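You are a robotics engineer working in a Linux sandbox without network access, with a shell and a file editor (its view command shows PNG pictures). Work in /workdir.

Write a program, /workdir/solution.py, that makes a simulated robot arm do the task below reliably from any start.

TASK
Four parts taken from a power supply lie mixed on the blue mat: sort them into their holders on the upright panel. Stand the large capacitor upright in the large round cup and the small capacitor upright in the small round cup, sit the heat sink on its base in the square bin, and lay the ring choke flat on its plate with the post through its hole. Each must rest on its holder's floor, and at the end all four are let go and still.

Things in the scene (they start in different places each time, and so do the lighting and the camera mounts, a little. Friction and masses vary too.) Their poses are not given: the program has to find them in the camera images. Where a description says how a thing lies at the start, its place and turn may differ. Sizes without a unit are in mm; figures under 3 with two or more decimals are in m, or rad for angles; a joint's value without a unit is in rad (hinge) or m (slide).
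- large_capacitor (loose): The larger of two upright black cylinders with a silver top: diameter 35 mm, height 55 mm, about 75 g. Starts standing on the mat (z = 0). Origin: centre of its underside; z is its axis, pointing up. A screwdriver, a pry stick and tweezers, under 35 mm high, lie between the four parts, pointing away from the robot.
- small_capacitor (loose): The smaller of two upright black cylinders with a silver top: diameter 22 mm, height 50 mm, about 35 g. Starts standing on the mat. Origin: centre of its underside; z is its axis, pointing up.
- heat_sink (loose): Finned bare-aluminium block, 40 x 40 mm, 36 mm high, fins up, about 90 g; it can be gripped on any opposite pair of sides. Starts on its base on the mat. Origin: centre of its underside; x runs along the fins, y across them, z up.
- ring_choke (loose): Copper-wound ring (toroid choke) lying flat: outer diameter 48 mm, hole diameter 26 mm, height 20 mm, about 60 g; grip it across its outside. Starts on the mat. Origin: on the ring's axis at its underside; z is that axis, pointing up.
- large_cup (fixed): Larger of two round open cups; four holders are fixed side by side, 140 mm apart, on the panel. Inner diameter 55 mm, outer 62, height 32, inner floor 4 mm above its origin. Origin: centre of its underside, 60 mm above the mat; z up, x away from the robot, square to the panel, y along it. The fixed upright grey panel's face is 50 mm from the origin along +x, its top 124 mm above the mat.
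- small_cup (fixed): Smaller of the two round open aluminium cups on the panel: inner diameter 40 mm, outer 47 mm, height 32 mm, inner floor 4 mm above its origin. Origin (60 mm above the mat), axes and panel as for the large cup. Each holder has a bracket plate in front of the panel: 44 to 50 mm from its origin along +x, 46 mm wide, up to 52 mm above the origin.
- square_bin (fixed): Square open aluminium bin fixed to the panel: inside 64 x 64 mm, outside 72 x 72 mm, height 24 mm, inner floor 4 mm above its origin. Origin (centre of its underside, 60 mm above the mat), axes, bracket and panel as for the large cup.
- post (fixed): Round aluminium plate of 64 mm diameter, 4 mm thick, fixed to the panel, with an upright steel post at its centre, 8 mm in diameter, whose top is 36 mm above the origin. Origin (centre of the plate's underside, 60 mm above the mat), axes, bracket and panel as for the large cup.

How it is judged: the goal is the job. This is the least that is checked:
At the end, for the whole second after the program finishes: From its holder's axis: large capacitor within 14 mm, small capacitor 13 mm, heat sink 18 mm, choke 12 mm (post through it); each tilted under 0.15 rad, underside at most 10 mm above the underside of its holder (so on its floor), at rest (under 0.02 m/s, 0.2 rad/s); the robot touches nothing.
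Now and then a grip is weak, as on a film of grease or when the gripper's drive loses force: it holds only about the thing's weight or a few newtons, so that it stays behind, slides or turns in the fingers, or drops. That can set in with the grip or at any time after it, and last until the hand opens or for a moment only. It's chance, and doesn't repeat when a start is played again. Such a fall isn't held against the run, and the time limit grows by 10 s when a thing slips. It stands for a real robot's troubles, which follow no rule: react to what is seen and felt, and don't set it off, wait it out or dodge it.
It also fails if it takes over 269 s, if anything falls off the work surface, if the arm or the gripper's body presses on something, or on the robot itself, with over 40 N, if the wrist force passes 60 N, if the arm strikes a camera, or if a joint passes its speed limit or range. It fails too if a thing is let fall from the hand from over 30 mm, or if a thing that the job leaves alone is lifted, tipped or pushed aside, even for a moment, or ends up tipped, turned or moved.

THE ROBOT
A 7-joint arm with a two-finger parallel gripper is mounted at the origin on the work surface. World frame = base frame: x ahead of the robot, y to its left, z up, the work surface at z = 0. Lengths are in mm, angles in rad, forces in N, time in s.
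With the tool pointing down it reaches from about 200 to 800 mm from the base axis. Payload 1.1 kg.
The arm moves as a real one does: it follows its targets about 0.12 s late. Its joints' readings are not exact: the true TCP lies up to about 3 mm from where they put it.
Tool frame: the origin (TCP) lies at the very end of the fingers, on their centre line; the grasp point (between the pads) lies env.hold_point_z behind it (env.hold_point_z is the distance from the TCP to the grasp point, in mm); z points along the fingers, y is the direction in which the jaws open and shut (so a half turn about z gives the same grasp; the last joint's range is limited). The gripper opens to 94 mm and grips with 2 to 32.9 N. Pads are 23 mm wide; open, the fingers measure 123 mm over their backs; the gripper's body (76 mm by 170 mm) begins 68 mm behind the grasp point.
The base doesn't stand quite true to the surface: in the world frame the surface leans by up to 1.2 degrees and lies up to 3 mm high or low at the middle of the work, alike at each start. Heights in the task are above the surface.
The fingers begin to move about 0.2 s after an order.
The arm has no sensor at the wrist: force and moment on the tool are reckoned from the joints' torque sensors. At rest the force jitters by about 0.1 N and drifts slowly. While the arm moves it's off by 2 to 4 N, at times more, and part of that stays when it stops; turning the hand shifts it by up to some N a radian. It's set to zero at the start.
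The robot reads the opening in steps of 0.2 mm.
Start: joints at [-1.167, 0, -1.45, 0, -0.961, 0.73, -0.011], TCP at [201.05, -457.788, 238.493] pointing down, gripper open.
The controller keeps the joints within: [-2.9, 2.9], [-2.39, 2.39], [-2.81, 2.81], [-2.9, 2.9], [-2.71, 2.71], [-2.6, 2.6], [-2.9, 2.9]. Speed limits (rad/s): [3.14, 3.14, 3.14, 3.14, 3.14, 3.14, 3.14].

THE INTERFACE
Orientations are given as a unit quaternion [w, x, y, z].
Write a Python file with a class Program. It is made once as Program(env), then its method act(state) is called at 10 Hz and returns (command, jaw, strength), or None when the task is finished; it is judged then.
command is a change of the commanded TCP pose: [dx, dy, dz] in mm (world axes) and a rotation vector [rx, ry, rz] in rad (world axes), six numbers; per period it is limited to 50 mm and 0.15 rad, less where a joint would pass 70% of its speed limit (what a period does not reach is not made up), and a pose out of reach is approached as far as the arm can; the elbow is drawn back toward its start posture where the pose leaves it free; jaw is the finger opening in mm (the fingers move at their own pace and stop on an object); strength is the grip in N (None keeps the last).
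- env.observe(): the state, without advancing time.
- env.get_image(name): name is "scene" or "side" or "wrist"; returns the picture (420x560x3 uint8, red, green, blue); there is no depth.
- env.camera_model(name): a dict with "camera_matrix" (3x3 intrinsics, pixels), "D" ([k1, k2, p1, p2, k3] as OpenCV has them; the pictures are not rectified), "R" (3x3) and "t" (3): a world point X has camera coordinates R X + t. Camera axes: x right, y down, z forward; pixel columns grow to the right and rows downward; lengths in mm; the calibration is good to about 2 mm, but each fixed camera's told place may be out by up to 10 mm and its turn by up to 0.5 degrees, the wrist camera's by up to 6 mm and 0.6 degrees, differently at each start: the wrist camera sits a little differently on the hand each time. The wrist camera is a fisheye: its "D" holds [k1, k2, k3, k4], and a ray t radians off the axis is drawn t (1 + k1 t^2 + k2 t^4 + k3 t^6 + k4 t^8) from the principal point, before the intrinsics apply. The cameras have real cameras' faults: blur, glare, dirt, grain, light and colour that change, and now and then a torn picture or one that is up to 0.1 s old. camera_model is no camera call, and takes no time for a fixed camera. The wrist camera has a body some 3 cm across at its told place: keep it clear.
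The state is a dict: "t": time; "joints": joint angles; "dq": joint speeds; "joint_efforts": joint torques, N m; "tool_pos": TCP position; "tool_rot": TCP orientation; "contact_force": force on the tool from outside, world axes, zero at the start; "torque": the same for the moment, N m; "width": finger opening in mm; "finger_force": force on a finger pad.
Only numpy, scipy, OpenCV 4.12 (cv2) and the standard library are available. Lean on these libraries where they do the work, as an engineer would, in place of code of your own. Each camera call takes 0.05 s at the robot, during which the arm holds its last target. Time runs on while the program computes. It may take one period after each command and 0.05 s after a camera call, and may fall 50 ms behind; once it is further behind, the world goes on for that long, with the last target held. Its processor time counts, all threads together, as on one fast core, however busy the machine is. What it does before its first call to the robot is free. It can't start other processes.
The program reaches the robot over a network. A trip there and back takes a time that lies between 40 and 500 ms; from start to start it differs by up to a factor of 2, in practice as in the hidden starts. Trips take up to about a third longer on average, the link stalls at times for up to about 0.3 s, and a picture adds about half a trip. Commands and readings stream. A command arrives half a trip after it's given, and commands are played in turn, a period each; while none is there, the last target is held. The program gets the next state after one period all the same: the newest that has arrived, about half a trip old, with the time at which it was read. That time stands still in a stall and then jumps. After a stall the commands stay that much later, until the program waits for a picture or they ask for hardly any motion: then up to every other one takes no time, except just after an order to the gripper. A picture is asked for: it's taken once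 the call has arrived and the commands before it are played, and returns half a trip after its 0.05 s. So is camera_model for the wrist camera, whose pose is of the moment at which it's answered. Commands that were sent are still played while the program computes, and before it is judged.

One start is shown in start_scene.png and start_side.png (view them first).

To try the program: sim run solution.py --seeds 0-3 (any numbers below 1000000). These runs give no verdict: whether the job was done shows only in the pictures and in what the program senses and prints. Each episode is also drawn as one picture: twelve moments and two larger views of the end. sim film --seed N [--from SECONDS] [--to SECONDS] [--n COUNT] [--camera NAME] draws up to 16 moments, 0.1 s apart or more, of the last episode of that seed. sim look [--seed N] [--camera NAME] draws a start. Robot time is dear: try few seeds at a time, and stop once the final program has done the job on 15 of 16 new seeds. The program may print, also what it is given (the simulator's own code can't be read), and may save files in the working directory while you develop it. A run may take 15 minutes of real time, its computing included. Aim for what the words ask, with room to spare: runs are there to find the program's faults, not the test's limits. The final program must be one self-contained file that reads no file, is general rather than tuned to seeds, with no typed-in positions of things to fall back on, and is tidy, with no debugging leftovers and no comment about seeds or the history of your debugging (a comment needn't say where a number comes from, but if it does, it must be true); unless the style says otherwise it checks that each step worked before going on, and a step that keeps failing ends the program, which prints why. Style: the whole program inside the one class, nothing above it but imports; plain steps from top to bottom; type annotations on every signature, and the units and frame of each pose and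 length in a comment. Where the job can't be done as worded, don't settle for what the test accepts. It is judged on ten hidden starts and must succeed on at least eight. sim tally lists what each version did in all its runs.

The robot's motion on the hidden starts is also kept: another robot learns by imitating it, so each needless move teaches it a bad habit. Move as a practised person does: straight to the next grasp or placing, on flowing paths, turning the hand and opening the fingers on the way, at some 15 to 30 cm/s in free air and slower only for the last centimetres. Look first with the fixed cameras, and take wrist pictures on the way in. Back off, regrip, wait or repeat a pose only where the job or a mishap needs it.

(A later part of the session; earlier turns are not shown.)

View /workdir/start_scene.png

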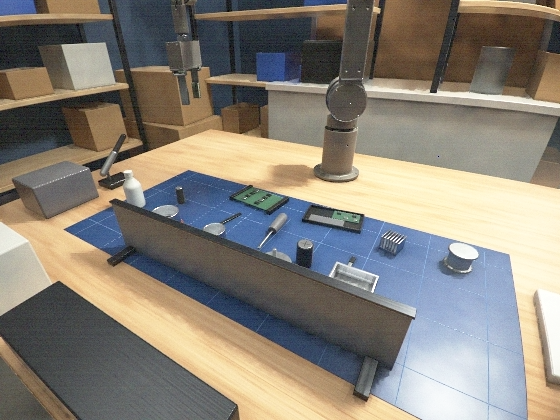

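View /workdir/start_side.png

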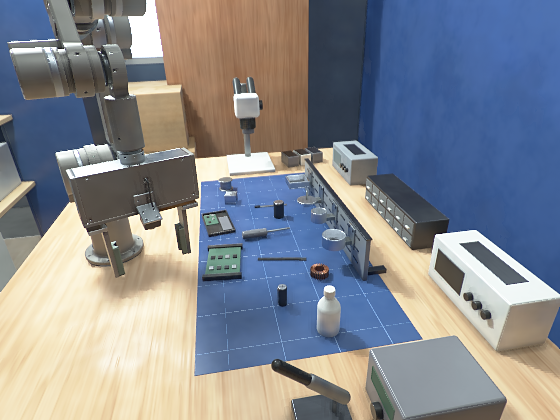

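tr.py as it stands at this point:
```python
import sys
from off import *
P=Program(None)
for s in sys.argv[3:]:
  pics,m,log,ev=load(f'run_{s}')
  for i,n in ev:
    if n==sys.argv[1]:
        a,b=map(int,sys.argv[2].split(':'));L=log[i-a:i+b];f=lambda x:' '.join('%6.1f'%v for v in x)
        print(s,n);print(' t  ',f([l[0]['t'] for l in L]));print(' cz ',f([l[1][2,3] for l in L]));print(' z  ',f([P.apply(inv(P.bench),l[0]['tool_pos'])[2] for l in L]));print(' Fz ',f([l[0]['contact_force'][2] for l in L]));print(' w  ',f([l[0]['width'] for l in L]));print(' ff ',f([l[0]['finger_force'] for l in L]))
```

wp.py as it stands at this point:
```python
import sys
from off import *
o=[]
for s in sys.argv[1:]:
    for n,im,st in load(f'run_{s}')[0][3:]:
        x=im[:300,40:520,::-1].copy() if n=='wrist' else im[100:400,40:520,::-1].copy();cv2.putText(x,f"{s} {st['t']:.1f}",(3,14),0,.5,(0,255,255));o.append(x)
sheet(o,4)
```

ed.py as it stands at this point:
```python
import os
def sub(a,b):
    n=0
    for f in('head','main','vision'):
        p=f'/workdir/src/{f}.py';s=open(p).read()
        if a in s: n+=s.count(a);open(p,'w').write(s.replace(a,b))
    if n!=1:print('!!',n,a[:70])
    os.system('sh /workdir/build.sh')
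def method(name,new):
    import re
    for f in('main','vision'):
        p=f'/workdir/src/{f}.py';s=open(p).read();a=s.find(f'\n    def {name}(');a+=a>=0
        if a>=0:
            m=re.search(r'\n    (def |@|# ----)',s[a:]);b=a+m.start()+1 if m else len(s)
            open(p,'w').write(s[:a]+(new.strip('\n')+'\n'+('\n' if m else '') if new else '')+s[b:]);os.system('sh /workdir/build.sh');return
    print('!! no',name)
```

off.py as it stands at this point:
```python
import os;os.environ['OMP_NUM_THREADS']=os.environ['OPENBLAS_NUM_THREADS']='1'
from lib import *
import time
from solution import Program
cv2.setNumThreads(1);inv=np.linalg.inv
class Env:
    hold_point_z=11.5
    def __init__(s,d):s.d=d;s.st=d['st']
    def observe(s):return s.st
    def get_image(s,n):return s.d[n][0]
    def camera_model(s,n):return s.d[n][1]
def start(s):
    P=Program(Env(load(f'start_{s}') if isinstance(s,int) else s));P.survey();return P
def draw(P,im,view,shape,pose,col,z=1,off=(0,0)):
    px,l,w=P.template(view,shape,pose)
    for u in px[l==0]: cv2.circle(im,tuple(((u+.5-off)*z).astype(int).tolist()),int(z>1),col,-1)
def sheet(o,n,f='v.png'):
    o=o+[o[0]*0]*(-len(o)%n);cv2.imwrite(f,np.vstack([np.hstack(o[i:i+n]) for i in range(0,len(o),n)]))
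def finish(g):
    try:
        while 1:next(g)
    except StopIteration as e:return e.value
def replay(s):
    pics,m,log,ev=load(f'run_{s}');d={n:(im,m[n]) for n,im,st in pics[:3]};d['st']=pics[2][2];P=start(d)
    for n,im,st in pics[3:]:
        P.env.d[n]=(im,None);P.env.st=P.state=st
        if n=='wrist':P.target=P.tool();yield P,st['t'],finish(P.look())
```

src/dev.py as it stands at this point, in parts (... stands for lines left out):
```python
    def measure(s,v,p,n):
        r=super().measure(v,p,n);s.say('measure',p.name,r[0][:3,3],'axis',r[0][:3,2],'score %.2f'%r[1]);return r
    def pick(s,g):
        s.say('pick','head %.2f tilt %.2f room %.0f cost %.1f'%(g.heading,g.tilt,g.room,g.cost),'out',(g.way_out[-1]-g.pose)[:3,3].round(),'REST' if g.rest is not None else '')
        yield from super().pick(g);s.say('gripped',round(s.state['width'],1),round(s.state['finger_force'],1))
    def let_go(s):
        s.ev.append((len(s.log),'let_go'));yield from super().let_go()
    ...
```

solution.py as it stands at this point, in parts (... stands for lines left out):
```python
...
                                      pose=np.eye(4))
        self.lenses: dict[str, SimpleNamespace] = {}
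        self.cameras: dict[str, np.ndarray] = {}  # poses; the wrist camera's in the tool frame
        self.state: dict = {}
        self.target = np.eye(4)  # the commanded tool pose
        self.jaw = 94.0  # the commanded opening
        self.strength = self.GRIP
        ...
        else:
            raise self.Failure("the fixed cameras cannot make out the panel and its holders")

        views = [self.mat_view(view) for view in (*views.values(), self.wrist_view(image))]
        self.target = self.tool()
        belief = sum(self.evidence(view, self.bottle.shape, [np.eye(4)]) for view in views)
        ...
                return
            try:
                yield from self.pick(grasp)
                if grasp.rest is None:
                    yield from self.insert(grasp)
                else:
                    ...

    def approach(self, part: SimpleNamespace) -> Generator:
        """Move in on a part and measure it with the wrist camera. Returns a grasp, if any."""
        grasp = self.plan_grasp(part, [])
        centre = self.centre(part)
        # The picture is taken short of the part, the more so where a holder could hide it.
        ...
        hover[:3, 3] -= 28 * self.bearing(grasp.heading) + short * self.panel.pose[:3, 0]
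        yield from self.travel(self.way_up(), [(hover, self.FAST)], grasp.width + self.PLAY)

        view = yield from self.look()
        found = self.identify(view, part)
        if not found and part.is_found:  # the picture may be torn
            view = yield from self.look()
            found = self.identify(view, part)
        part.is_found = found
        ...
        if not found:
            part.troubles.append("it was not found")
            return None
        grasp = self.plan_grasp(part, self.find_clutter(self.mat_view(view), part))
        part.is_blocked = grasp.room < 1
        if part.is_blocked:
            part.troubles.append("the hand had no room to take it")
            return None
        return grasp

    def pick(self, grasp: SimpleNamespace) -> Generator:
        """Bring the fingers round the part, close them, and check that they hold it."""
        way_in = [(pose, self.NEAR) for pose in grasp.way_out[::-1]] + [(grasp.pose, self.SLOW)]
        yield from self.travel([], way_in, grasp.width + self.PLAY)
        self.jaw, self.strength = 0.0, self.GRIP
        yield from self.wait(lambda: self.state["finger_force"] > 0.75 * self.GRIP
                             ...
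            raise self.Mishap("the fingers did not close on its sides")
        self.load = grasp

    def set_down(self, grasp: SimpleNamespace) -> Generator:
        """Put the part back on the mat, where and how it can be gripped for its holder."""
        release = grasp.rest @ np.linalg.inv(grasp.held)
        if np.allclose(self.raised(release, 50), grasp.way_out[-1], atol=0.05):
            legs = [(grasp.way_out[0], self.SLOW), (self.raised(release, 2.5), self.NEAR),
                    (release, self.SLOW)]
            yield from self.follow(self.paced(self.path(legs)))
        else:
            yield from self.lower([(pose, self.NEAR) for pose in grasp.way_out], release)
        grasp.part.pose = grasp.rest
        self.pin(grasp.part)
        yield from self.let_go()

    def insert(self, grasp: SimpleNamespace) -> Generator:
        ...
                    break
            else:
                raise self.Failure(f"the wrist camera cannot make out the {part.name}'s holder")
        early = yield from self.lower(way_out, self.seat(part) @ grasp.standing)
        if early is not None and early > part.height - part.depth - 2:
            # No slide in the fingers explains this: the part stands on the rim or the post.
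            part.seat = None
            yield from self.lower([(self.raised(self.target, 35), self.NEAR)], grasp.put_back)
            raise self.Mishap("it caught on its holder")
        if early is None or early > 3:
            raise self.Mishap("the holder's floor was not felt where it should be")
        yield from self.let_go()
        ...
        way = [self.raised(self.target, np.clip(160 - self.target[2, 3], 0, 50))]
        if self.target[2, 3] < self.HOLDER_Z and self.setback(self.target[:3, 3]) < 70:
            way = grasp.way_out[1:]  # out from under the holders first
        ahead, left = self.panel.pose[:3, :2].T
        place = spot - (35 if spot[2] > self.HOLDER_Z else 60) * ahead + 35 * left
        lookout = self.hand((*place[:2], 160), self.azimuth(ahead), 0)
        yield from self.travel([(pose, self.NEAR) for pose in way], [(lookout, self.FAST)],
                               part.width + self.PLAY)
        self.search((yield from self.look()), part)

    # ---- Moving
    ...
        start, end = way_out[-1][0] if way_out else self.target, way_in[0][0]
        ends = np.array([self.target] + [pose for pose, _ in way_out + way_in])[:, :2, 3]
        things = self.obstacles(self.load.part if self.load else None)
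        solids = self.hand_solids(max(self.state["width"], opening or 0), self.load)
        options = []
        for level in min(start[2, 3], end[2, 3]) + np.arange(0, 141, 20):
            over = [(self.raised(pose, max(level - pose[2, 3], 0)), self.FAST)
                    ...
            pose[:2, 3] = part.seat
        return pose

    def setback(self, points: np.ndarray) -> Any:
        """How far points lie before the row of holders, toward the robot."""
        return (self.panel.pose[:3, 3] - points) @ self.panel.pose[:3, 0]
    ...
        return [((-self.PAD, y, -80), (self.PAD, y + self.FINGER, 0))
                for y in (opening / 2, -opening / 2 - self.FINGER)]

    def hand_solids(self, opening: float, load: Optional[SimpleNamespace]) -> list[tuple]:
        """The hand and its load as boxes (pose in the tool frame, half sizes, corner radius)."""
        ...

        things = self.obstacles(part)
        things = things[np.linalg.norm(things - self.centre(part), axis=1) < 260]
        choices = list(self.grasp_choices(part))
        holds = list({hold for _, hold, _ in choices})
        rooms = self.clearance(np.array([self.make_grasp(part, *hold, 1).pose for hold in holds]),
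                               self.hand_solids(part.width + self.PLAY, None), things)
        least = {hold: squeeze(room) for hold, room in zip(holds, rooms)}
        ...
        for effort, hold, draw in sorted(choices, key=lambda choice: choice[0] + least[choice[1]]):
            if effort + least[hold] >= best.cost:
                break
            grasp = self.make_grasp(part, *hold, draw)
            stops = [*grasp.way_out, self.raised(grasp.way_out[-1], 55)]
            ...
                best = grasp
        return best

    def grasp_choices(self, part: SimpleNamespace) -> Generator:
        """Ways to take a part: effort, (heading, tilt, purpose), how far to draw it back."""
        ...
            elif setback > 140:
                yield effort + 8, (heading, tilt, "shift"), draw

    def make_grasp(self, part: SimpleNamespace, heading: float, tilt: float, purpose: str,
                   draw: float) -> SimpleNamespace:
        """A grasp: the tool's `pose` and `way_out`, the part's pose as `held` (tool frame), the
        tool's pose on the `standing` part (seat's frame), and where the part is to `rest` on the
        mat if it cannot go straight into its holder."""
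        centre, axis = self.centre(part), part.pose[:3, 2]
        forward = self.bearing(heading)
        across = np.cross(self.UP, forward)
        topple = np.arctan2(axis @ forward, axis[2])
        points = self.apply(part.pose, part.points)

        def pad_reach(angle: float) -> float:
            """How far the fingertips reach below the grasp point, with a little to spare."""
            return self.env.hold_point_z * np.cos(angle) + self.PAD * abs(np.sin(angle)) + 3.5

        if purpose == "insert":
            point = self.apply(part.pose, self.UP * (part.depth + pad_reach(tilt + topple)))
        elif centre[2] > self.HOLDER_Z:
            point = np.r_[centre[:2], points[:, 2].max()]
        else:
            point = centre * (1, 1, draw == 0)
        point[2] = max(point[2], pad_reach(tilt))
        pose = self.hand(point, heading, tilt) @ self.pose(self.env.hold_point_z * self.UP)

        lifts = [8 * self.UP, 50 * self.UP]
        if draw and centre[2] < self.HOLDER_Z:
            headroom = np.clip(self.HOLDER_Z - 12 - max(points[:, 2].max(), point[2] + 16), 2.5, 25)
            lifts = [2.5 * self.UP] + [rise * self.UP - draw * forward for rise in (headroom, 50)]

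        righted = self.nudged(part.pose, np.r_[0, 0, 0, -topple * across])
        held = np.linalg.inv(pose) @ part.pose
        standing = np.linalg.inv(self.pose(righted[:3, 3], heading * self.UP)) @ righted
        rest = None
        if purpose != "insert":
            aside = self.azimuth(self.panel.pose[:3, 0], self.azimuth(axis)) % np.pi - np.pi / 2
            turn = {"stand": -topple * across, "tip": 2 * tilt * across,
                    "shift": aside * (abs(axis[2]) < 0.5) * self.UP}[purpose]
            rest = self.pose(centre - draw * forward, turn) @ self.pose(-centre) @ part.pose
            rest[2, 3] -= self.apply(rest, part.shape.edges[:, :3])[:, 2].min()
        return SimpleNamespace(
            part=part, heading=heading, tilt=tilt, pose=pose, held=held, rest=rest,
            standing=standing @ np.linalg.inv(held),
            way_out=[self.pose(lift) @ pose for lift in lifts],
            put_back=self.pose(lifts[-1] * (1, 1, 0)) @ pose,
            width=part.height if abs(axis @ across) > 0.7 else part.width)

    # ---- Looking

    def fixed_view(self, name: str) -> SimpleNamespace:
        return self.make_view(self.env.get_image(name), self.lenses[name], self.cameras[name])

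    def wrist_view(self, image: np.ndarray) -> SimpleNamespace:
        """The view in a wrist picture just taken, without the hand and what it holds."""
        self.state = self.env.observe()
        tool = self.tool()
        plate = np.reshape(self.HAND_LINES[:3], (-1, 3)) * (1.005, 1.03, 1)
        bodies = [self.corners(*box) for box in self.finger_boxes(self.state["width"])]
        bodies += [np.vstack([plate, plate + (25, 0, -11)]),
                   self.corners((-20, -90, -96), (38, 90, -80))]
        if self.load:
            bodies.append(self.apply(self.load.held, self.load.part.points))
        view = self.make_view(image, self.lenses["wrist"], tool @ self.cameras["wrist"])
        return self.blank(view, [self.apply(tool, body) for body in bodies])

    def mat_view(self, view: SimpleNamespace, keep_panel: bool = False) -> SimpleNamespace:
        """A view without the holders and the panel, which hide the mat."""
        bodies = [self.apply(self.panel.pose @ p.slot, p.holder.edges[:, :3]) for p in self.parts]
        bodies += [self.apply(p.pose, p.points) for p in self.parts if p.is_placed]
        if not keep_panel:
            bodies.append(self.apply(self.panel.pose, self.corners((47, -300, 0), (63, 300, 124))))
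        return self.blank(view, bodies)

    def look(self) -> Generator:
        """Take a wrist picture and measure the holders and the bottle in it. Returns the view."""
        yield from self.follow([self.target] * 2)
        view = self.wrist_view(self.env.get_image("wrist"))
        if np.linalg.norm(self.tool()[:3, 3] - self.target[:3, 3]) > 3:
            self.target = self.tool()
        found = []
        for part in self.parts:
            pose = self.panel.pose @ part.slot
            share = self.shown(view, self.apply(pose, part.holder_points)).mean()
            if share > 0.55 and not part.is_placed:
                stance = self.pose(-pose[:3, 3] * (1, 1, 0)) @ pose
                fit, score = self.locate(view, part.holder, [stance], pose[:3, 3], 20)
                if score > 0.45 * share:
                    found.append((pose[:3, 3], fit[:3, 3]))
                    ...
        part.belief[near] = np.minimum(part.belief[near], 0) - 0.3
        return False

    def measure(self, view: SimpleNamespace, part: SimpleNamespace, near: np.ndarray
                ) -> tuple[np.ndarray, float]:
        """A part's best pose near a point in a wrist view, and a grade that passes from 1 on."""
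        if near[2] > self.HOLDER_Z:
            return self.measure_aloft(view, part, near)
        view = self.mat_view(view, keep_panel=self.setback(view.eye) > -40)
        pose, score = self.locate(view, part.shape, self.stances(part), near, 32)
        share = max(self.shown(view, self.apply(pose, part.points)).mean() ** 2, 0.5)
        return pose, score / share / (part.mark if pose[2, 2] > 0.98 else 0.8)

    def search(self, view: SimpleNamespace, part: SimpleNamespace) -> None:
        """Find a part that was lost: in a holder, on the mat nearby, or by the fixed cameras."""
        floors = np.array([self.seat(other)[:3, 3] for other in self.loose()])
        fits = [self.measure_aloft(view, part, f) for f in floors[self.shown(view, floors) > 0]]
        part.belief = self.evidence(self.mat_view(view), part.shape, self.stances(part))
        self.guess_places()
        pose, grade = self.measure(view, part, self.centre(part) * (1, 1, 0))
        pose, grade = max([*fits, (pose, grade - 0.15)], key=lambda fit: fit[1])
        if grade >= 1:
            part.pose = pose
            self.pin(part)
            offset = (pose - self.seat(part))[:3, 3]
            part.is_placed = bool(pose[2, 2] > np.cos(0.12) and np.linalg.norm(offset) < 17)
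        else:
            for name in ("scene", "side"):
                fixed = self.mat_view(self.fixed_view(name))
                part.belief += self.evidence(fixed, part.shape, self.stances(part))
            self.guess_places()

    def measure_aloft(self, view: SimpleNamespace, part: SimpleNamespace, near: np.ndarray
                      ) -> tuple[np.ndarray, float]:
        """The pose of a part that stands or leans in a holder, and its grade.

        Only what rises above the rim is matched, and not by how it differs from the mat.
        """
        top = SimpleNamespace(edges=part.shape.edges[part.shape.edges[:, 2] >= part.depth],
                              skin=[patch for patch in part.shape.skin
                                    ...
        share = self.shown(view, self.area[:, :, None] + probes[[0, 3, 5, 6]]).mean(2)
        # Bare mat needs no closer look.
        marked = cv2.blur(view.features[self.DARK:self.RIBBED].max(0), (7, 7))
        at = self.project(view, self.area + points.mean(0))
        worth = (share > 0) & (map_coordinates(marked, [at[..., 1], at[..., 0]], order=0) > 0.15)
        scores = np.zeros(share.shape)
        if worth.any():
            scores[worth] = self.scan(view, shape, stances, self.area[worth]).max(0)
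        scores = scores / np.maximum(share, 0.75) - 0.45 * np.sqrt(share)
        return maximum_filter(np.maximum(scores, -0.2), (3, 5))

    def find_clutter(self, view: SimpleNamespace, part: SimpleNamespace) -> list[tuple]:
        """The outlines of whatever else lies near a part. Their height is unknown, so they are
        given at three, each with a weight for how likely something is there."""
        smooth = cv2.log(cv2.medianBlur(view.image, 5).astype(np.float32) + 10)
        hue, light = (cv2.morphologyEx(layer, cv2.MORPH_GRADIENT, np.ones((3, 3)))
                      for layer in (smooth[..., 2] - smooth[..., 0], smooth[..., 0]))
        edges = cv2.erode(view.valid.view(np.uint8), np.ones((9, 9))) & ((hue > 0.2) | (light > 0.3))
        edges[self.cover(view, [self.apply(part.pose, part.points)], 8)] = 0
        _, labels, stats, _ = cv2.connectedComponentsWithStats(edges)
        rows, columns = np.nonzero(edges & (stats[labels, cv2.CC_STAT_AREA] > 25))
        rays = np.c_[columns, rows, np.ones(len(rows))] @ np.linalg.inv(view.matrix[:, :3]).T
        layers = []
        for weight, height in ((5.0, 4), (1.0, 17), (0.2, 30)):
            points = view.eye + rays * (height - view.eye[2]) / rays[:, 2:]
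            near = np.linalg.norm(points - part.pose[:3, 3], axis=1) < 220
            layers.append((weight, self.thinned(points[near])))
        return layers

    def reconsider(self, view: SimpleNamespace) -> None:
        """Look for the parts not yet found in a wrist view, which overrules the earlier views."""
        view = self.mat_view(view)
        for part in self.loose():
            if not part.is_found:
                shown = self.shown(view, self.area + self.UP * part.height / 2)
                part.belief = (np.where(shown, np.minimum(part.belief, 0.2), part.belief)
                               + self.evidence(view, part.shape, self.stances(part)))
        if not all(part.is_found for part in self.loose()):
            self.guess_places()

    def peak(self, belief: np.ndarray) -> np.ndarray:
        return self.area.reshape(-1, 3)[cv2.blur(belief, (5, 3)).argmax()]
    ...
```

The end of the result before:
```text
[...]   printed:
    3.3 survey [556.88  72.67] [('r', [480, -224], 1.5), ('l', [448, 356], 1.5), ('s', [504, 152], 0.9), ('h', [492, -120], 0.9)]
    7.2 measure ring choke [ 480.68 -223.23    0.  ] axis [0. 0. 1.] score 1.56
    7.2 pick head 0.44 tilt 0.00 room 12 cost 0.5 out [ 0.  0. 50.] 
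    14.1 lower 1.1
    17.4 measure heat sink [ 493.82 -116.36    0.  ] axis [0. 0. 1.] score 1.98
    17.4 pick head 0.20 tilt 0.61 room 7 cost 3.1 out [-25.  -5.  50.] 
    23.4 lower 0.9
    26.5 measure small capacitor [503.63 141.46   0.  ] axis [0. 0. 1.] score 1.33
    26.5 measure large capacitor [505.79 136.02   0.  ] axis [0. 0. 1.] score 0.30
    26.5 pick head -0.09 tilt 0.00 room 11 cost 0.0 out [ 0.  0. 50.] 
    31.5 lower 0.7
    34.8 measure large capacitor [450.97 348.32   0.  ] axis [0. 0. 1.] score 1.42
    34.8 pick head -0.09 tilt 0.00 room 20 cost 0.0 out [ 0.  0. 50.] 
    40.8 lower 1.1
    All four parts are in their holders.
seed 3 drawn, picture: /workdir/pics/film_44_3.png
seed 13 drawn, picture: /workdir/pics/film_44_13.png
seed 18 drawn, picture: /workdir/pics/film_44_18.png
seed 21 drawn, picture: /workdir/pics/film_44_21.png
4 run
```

```bash
cd /workdir; python3 tr.py recover 16:2 21 | head -7;  python3 wp.py 13 21
```

View /workdir/v.png

```text
21 recover
 t     37.3   37.4   37.5   37.6   37.7   37.7   37.9   38.0   38.1   38.2   38.3   38.4   38.5   38.5   38.7   38.8   38.9   39.0
 cz    31.5   31.5   31.5   31.5   31.5   32.3   36.9   46.3   59.4   71.9   81.1   86.9   90.8   94.7   98.5  102.3  103.2  107.8
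 z     34.5   33.3   32.9   32.8   32.6   32.5   32.5   32.5   32.5   32.5   32.5   32.2   32.2   32.2   35.1   48.5   64.1   74.8
 Fz    -0.2    0.0    0.5    0.4    0.4    0.1    1.2    0.7    0.6    0.4    0.3    0.1   -0.1    0.2   -1.4   -0.7   -0.3    0.7
 w     37.9   37.9   37.9   37.9   32.5   21.6   21.6   21.8   21.8   21.8   21.8   21.8   21.8   21.8   21.8   21.1    2.7    0.5
 ff     0.0    0.0    0.0    0.0    0.0   18.5   18.0    3.8    3.1    3.1    3.1    3.1    3.1    3.1    3.1    2.8    0.0    0.0
```

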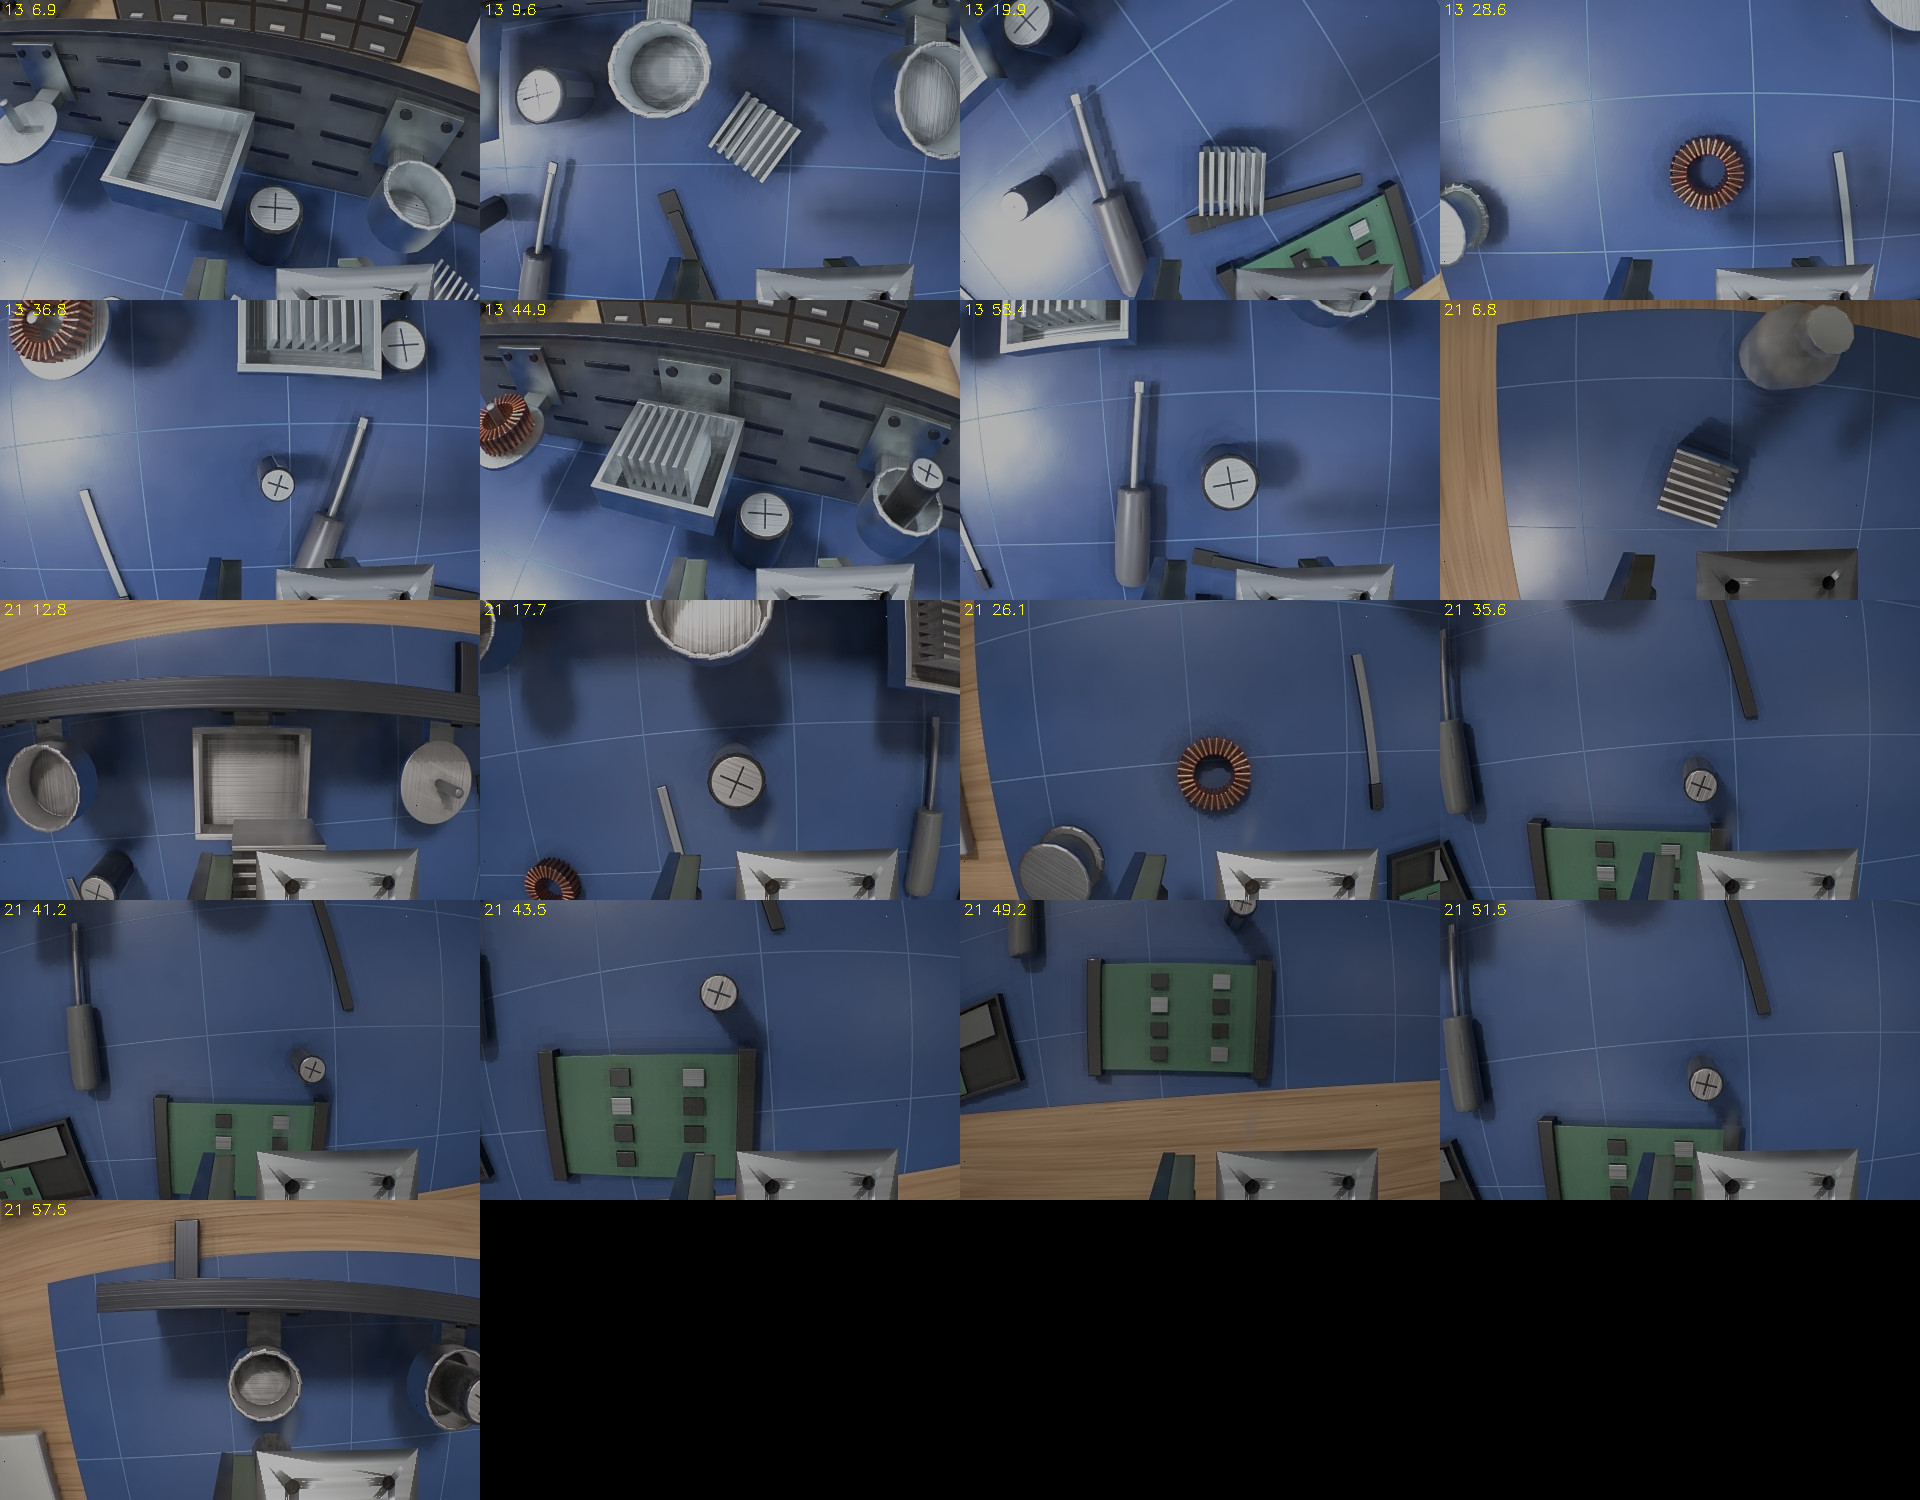

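```bash
cd /workdir; python3 - <<'E'
from ed import *
s=open('src/main.py').read();a=s.index("        grasp = self.plan_grasp(part, [])");b=s.index("        view = yield from self.look()\n        found")
s=s[:a]+'''        centre, ahead = self.centre(part), self.panel.pose[:3, 0]
        gap = min(np.linalg.norm((self.seat(p)[:3, 3] - centre)[:2]) for p in self.parts)
        if centre[2] > self.HOLDER_Z:
            hover = self.lookout(centre)
        elif gap < 72:  # look in under the holders, and at the mat over which to draw the part out
            hover = self.hand((*(centre - 155 * ahead)[:2], 105), self.azimuth(ahead), 0.5)
        else:
            short = np.clip(120 - gap, 45 if part.has_fallen else 28, 50)
            hover = self.hand(centre - short * ahead + 85 * self.UP, self.azimuth(ahead), 0)
        solids, things = self.hand_solids(part.width + self.PLAY), self.obstacles(None)
        while self.clearance(hover[None], solids, things)[0] < 18:
            hover = self.raised(hover, 10)
        yield from self.travel(self.way_up(), [(hover, self.FAST)], part.width + self.PLAY)

'''+s[b:];open('src/main.py','w').write(s)
sub("""        grasp = self.plan_grasp(part, self.find_clutter(self.mat_view(view), part))
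        part.is_blocked = grasp.room < 1
        if part.is_blocked:
            part.troubles.append("the hand had no room to take it")
            return None
""","""        grasp = self.plan_grasp(part, self.find_clutter(view, part))
        part.is_blocked = grasp is None
        if part.is_blocked:
            part.troubles.append("the hand had no room to take it")
""")
method('hand_solids','''
    def hand_solids(self, opening: float) -> list[tuple]:
        """The hand as boxes: pose (tool frame), half sizes, radius of the corners about z."""
        return [(self.pose(np.add(low, high) / 2), np.subtract(high, low) / 2, 0)
                for low, high in [*self.finger_boxes(opening), *self.HAND_BOXES]]

    def load_solid(self, grasp: SimpleNamespace) -> tuple:
        half = np.array([grasp.part.width, grasp.part.width, grasp.part.height]) / 2
        return grasp.held @ self.pose(half * self.UP), half, half[0] * grasp.part.is_round
''')
sub("""        solids = self.hand_solids(max(self.state["width"], opening or 0), self.load)
""","""        solids = self.hand_solids(max(self.state["width"], opening or 0))
        if self.load:
            solids.append(self.load_solid(self.load))
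""")
method('plan_grasp','''
    def plan_grasp(self, part: SimpleNamespace, clutter: list[tuple]) -> Optional[SimpleNamespace]:
        """The simplest grasp that leaves room round the hand, on its way in and out as well."""
        things = self.obstacles(part)
        things = things[np.linalg.norm(things - self.centre(part), axis=1) < 300]
        layers = [(14.0, 9.0, things), *clutter]
        holds = list(self.holds(part))
        costs = np.array([hold.effort for hold in holds])
        for opening in {hold.opening for hold in holds}:
            some = [i for i, hold in enumerate(holds) if hold.opening == opening]
            costs[some] += self.crowding(np.array([holds[i].pose for i in some]),
                                         self.hand_solids(opening), layers)
        best, least = None, self.BARRED
        for index in np.argsort(costs):
            grasp, cost = holds[index], costs[index]
            for stage in (self.plan_way_out, self.plan_rest, self.strain):
                if cost < least:
                    cost += stage(grasp, layers)
            if cost < least:
                best, least = grasp, cost
        return best

    def crowding(self, poses: np.ndarray, solids: list[tuple], layers: list[tuple]) -> np.ndarray:
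        """For each tool pose, the cost of coming near layers (weight, gap wanted, points).

        To touch a layer of weight 10 or more is barred.
        """
        costs = np.zeros(len(poses))
        for weight, wanted, points in layers:
            gaps = self.clearance(poses, solids, points)
            costs += weight * np.clip(1 - gaps / wanted, 0, 1.5) ** 2
            costs += self.BARRED * (weight >= 10) * (gaps < 1)
        return costs
''')
method('grasp_choices','''
    def holds(self, part: SimpleNamespace) -> Generator:
        """The grasps to choose from, each for a purpose: to "insert" the part at once, or else to
        "stand" it on the mat, "tip" it from its head to its side, or "shift" it as it lies."""
        axis, ahead = part.pose[:3, 2], self.azimuth(self.panel.pose[:3, 0])
        on_end = abs(axis[2]) > 0.98
        if on_end and part.is_round:
            headings = ahead + np.arange(-6, 7) * np.pi / 12
        else:
            headings = self.azimuth(part.pose[:3, 0] if on_end else axis) + np.arange(4) * np.pi / 2
        tilts = np.radians([0, 15, 25, 35, 45, 55, 65] + ([] if axis[2] > 0.98 else [-20, -35, -45]))
        for heading, tilt, play in product(headings, tilts, (self.PLAY, 10.0)):
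            forward = self.bearing(heading)
            lean = tilt + np.arctan2(axis @ forward, axis[2])  # the tilt once the part is upright
            by_sides = abs(axis @ self.bearing(heading + np.pi / 2)) < 0.2
            efforts = {"insert": 0} if by_sides and -0.2 < lean < 1 else {}
            if by_sides and -0.8 < lean < 1.2:
                efforts["stand"] = 4
            elif axis[2] < -0.98 and np.isclose(abs(tilt), np.pi / 4):
                efforts["tip"] = 4
            else:
                efforts["shift"] = 12
            for purpose, effort in efforts.items():
                grasp = self.make_grasp(part, heading, tilt, purpose)
                grasp.opening = grasp.width + play
                grasp.effort = (effort + 0.6 * abs(self.azimuth(forward, ahead)) + 2 * abs(tilt)
                                + 1.5 * (play < self.PLAY))
                yield grasp
''')
method('make_grasp','''
    def make_grasp(self, part: SimpleNamespace, heading: float, tilt: float, purpose: str
                   ) -> SimpleNamespace:
        """A grasp: the tool's `pose`, the part's pose as `held` (tool frame), the rotation vector
        for `righting` the part, and the tool's pose on the `standing` part (its seat's frame)."""
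        def pad_reach(angle: float) -> float:
            """How far the fingertips reach below the grasp point, with a little to spare."""
            return self.env.hold_point_z * np.cos(angle) + self.PAD * abs(np.sin(angle)) + 3.5

        centre, axis = self.centre(part), part.pose[:3, 2]
        across = self.bearing(heading + np.pi / 2)
        topple = np.arctan2(axis @ self.bearing(heading), axis[2])
        if purpose == "insert":  # the fingers have to stay above the holder's rim
            point = self.apply(part.pose, self.UP * (part.depth + pad_reach(tilt + topple)))
        elif centre[2] > self.HOLDER_Z:
            point = np.r_[centre[:2], self.apply(part.pose, part.points)[:, 2].max()]
        else:
            point = centre * (1, 1, self.setback(centre) > 70)
        point[2] = max(point[2], pad_reach(tilt))
        pose = self.hand(point, heading, tilt) @ self.pose(self.env.hold_point_z * self.UP)
        standing = (self.pose((0, 0, 0), -heading * self.UP) @ self.pose((0, 0, 0), -topple * across)
                    @ self.pose(-part.pose[:3, 3]) @ pose)
        return SimpleNamespace(
            part=part, heading=heading, tilt=tilt, purpose=purpose, pose=pose, standing=standing,
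            held=np.linalg.inv(pose) @ part.pose, righting=-topple * across,
            width=part.height if abs(axis @ across) > 0.7 else part.width)

    def plan_way_out(self, grasp: SimpleNamespace, layers: list[tuple]) -> float:
        """Give a grasp its `way_out`: straight up, or first back from the holders. Returns its cost."""
        ways = [(0.0, [8 * self.UP, 50 * self.UP])]
        if grasp.pose[2, 3] < self.HOLDER_Z:
            for draw, forward, rise in product(
                    (25, 50, 80), (self.bearing(grasp.heading), self.panel.pose[:3, 0]), (16, 2.5)):
                ways.append((draw / 80, [2.5 * self.UP] + [height * self.UP - draw * forward
                                                           for height in (rise, 50)]))
        hand, load = self.hand_solids(grasp.opening), [self.load_solid(grasp)]
        least = self.BARRED
        for cost, shifts in ways:
            if cost >= least:
                break
            stops = [0 * self.UP, *shifts[1:], shifts[-1] + 55 * self.UP]
            poses = np.tile(grasp.pose, (4 * len(shifts), 1, 1))
            poses[:, :3, 3] += np.vstack([np.linspace(a, b, 4, endpoint=False)
                                          for a, b in zip(stops, stops[1:])])
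            for solids, layer in product((hand, load), layers):
                if cost < least:
                    crowding = self.crowding(poses, solids, [layer])
                    cost += (crowding.max() - crowding[0]) * (1 if solids is hand else 0.5)
            if cost < least:
                least, grasp.way_out = cost, [self.pose(shift) @ grasp.pose for shift in shifts]
        return least if least < self.BARRED / 2 else self.BARRED

    def plan_rest(self, grasp: SimpleNamespace, layers: list[tuple]) -> float:
        """Give a grasp that cannot insert its part the tool's pose of `release` at a clear spot of
        the mat. Returns the cost."""
        if grasp.purpose == "insert":
            return 0.0
        part, centre, axis = grasp.part, self.centre(grasp.part), grasp.part.pose[:3, 2]
        along_panel = self.azimuth(self.panel.pose[:3, 0], self.azimuth(axis)) % np.pi - np.pi / 2
        turn = {"stand": grasp.righting, "tip": 2 * grasp.tilt * grasp.pose[:3, 1],
                "shift": along_panel * (abs(axis[2]) < 0.5) * self.UP}[grasp.purpose]
        drawn = (grasp.way_out[-1] - grasp.pose)[:3, 3]
        release = self.pose(centre + drawn, turn) @ self.pose(-centre) @ grasp.pose
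        release[2, 3] -= self.apply(release @ grasp.held, part.shape.edges[:, :3])[:, 2].min()
        shifts = self.grid((-168, -120), (25, 121), 12).reshape(-1, 3)
        shifts = shifts[self.setback(centre + drawn + shifts) > (75 if grasp.purpose == "stand" else 135)]
        if not len(shifts):
            return self.BARRED
        poses = np.tile(release, (len(shifts), 1, 1))
        poses[:, :3, 3] += shifts
        solids = [*self.hand_solids(grasp.width + self.PLAY), self.load_solid(grasp)]
        costs = np.linalg.norm(shifts, axis=1) / 100 + self.crowding(poses, solids, layers)
        grasp.release = poses[costs.argmin()]
        return costs.min()

    def strain(self, grasp: SimpleNamespace, _layers: list[tuple]) -> float:
        """What a grasp costs in rolling the forearm; barred if it takes a joint near its limit."""
        stops = np.array([self.target, grasp.way_out[-1], grasp.pose])
        if grasp.purpose != "insert":
            stops = np.array([*stops, grasp.release])
        count = len(stops) - 1
        poses = self.blend(stops, np.arange(count + 1), np.linspace(0, count, 7 * count))
        joints = abs(self.joint_path(poses))
        return 0.7 * joints[:, 3].max() if (self.JOINT_RANGES - joints).min() > 0.16 else self.BARRED
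''')
sub("    TRIES = 7","    BARRED = 100.0  # the cost from which on a grasp is ruled out\n    TRIES = 7")
method('set_down','''
    def set_down(self, grasp: SimpleNamespace) -> Generator:
        """Put the part back on the mat, where and how it can be gripped for its holder."""
        way_out = [(pose, self.NEAR) for pose in grasp.way_out]
        if np.allclose(self.raised(grasp.release, 50), grasp.way_out[-1], atol=0.05):
            yield from self.follow(self.paced(self.path([*way_out[:-1], (grasp.release, self.SLOW)])))
        else:
            yield from self.lower(way_out, grasp.release, 50)
        grasp.part.pose = grasp.release @ grasp.held
        self.pin(grasp.part)
        yield from self.let_go()
''')
sub("if grasp.rest is None:",'if grasp.purpose == "insert":')
sub("self.travel([], way_in, grasp.width + self.PLAY)","self.travel([], way_in, grasp.opening)")
sub("self.seat(part) @ grasp.standing)","self.seat(part) @ grasp.standing, 60)")
sub("""            yield from self.lower([(self.raised(self.target, 35), self.NEAR)], grasp.put_back)
""","""            yield from self.lower([(self.raised(self.target, 35), self.NEAR)],
                                  self.raised(grasp.way_out[-1], -50), 50)
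""")
method('lower','''
    def lower(self, way_out: list, release: np.ndarray, drop: float) -> Generator:
        """Carry the load to `drop` above a tool pose, bring it down, and press lightly.

        Returns how far above that pose it first touched, or None if nothing was felt.
        """
        def touch() -> Optional[float]:
            rise, force = (np.array(self.felt) - (release[2, 3], 0)).T
            top = np.flatnonzero(rise > min(drop - 12, rise.max() - 1))[-1]
            free = np.median(force[max(top - 4, 0):top + 3])
            last_free = np.flatnonzero(force < free + 3)[-1]
            return rise[last_free + 1] if top <= last_free < len(rise) - 1 else None

        def unopposed() -> bool:
            return all(height < release[2, 3] - 1 for height, _ in self.felt[-5:])

        self.felt.clear()
        way_in = [(self.raised(release, rise), speed)
                  for rise, speed in ((drop, self.FAST), (9, self.NEAR), (-3, self.SLOW))]
        yield from self.travel(way_out, way_in)
        yield from self.wait(lambda: touch() is not None or unopposed())
        early = touch()
        yield self.order(self.raised(release, max(self.tool()[2, 3] - release[2, 3], 0)))
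        return early
''')
method('find_clutter','''
    def find_clutter(self, view: SimpleNamespace, part: SimpleNamespace) -> list[tuple]:
        """Layers (weight, gap wanted, points) of whatever else may lie near a part.

        Outlines on the mat have no known height, so they are given at three, the higher with
        less weight. A last layer stands for the mat that the view does not show.
        """
        smooth = cv2.log(cv2.medianBlur(view.image, 5).astype(np.float32) + 10)
        hue, light = (cv2.morphologyEx(layer, cv2.MORPH_GRADIENT, np.ones((3, 3)))
                      for layer in (smooth[..., 2] - smooth[..., 0], smooth[..., 0]))
        marked = cv2.dilate(view.features[self.DARK:self.RIBBED].max(0), np.ones((5, 5))) > 0.5
        edges = cv2.erode(self.mat_view(view).valid.view(np.uint8), np.ones((9, 9)))
        edges &= (hue > 0.2) | (marked & (light > 0.3))
        edges[self.cover(view, [self.apply(part.pose, part.points)], 8)] = 0
        _, labels, stats, _ = cv2.connectedComponentsWithStats(edges)
        rows, columns = np.nonzero(edges & (stats[labels, cv2.CC_STAT_AREA] > 25))
        is_long = stats[labels[rows, columns], 2:4].max(1) > 45  # more than a shadow's rim
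        rays = np.c_[columns, rows, np.ones(len(rows))] @ np.linalg.inv(view.matrix[:, :3]).T

        def at(height: float, rays: np.ndarray) -> np.ndarray:
            return self.thinned(view.eye + rays * (height - view.eye[2]) / rays[:, 2:])

        ground = self.area[::4, ::4].reshape(-1, 3)
        layers = [(10.0, 6.0, at(4, rays[is_long])), (2.0, 6.0, at(4, rays[~is_long])),
                  (1.0, 7.0, at(17, rays)), (0.2, 7.0, at(30, rays)),
                  (1.5, 7.0, ground[self.shown(view, ground) == 0] + 12 * self.UP)]
        return [(weight, gap, points[np.linalg.norm(points - self.centre(part), axis=1) < 260])
                for weight, gap, points in layers]
''')
sub("""        ahead, left = self.panel.pose[:3, :2].T
        place = spot - (35 if spot[2] > self.HOLDER_Z else 60) * ahead + 35 * left
        lookout = self.hand((*place[:2], 160), self.azimuth(ahead), 0)
        yield from self.travel([(pose, self.NEAR) for pose in way], [(lookout, self.FAST)],
                               part.width + self.PLAY)
""","""        yield from self.travel([(pose, self.NEAR) for pose in way],
                               [(self.lookout(spot), self.FAST)], part.width + self.PLAY)
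""")
sub("    def setback(self,",'''    def lookout(self, spot: np.ndarray) -> np.ndarray:
        """The tool pose from which the wrist camera overlooks a spot."""
        ahead = self.panel.pose[:3, 0]
        return self.hand((*(spot - 45 * ahead)[:2], 160), self.azimuth(ahead), 0)

    def setback(self,''')
method('measure','''
    def measure(self, view: SimpleNamespace, part: SimpleNamespace, near: np.ndarray
                ) -> tuple[np.ndarray, float]:
        """A part's best pose near a point in a wrist view, and a grade that passes from 1 on."""
        if near[2] > self.HOLDER_Z:
            return self.measure_aloft(view, part, near)
        view = self.mat_view(view, keep_panel=self.setback(view.eye) > -40)
        pose, score = self.locate(view, part.shape, self.stances(part), near, 32)
        share = max(self.shown(view, self.apply(pose, part.points)).mean() ** 2, 0.5)
        return pose, score / share / part.mark
''')
method('search','''
    def search(self, view: SimpleNamespace, part: SimpleNamespace) -> None:
        """Find a part that was lost: upright where it fell, or else with all three cameras."""
        floors = np.array([self.seat(other)[:3, 3] for other in self.loose()])
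        fits = [self.measure_aloft(view, part, f) for f in floors[self.shown(view, floors) > 0]]
        pose, grade = self.measure(view, part, self.centre(part) * (1, 1, 0))
        fits.append((pose, grade - 0.2 if pose[2, 2] > 0.98 else 0))
        pose, grade = max(fits, key=lambda fit: fit[1])
        if grade >= 1:
            part.pose = pose
            self.pin(part)
            offset = (pose - self.seat(part))[:3, 3]
            part.is_placed = bool(pose[2, 2] > np.cos(0.12) and np.linalg.norm(offset) < 17)
            return
        part.belief = self.evidence(self.mat_view(view), part.shape, self.stances(part))
        places = self.area + 14 * self.UP
        for name, first in self.first_views.items():
            fixed = self.mat_view(self.fixed_view(name))
            # What a fixed camera has seen from the start is not the fallen part.
            change = abs(fixed.features - first.features)[self.DARK:self.RIBBED].max(0)
            change = self.sample(fixed, cv2.blur(change, (7, 7)), places)
            part.belief += self.evidence(fixed, part.shape, self.stances(part)[::2])
            part.belief -= self.shown(fixed, places) * np.clip(1.5 - change / 0.2, 0, 1)
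        self.guess_places()
''')
method('shown','''
    def sample(self, view: SimpleNamespace, layer: np.ndarray, points: np.ndarray) -> np.ndarray:
        """A picture layer's values where points appear; 0 outside the picture."""
        return map_coordinates(layer, np.moveaxis(self.project(view, points), -1, 0)[::-1], order=0)

    def shown(self, view: SimpleNamespace, points: np.ndarray) -> np.ndarray:
        """1 for each point that is in a view and not hidden, else 0."""
        return self.sample(view, view.valid.view(np.uint8), points)
''')
sub("""        at = self.project(view, self.area + points.mean(0))
        worth = (share > 0) & (map_coordinates(marked, [at[..., 1], at[..., 0]], order=0) > 0.15)
""","""        worth = (share > 0) & (self.sample(view, marked, self.area + points.mean(0)) > 0.15)
""")
sub("        views = [self.mat_view(view) for view in (*views","        self.first_views = views\n        views = [self.mat_view(view) for view in (*views")
sub("        self.state: dict = {}\n","        self.first_views: dict[str, SimpleNamespace] = {}  # of the fixed cameras\n        self.state: dict = {}\n")
s=open('src/dev.py').read()
s=s.replace("'head %.2f tilt %.2f room %.0f cost %.1f'%(g.heading,g.tilt,g.room,g.cost)","'head %.2f tilt %.2f open %.0f'%(g.heading,g.tilt,g.opening)").replace("'REST' if g.rest is not None else ''","(g.purpose,g.release[:3,3]) if g.purpose!='insert' else ''").replace("s.say('gripped',round(s.state['width'],1),round(s.state['finger_force'],1))","s.ev.append((len(s.log),'gripped'))")
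open('src/dev.py','w').write(s)
E
cat > t12.py <<'E'
from off import *
o=[]
W={'13':{6.9:[(1,576,-62,0)],9.6:[(3,547,-191,0)]},'11':{37.3:[(2,544,-212,0)],17.1:[(3,516,35,0)]},'16':{16.6:[(1,576,-12,0)]},'19':{37.5:[(0,556,-8,0)]},'3':{31.9:[(0,516,174,0)]},'18':{7.2:[(0,480,-223,0)]},'4':{14.4:[(0,431,-367,0)]}}
for s in W:
  for P,t,v in replay(s):
    for w in W[s].get(round(t,1),[]):
        p=P.parts[w[0]];p.pose,sc=P.measure(v,p,np.array(w[1:],float));t0=time.time();c=P.find_clutter(v,p);g=P.plan_grasp(p,c)
        print(s,p.name,'%.2fs'%(time.time()-t0),g and (round(g.heading,2),round(g.tilt,2),g.opening,g.purpose,(g.way_out[-2]-g.pose)[:3,3],g.purpose!='insert' and g.release[:3,3]))
        x=v.image[...,::-1].copy()
        for k,col in((0,(0,0,255)),(1,(0,255,255))):
            for u in P.project(v,c[k][2]):cv2.circle(x,tuple(u.round().astype(int).tolist()),1,col,-1)
        o.append(x[50:380,150:630])
sheet(o,3)
E
python3 t12.py
```

View /workdir/v.png

```text
13 large capacitor 0.16s None
13 heat sink 0.52s (np.float64(5.69), np.float64(0.79), 56.0, 'stand', array([-24.97,   1.3 ,  16.  ]), array([ 505.66, -206.68,   11.63]))
11 heat sink 0.07s (np.float64(7.05), np.float64(0.0), 56.0, 'insert', array([-24.88,   2.49,  16.  ]), False)
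11 small capacitor 1.07s (np.float64(0.67), np.float64(1.13), 38.0, 'stand', array([-79.51,   8.88,  16.  ]), array([449.8 , -91.37,  13.92]))
16 large capacitor 0.41s (np.float64(-0.55), np.float64(0.61), 51.0, 'insert', array([-21.26,  13.15,   2.5 ]), False)
19 ring choke 0.27s (np.float64(-0.61), np.float64(0.61), 64.0, 'insert', array([-41.05,  28.54,  16.  ]), False)
3 ring choke 0.14s (np.float64(0.02), np.float64(0.0), 64.0, 'insert', array([0., 0., 8.]), False)
18 ring choke 0.10s (np.float64(0.44), np.float64(0.0), 64.0, 'insert', array([0., 0., 8.]), False)
4 ring choke 0.10s (np.float64(-0.08), np.float64(0.0), 64.0, 'insert', array([0., 0., 8.]), False)
```

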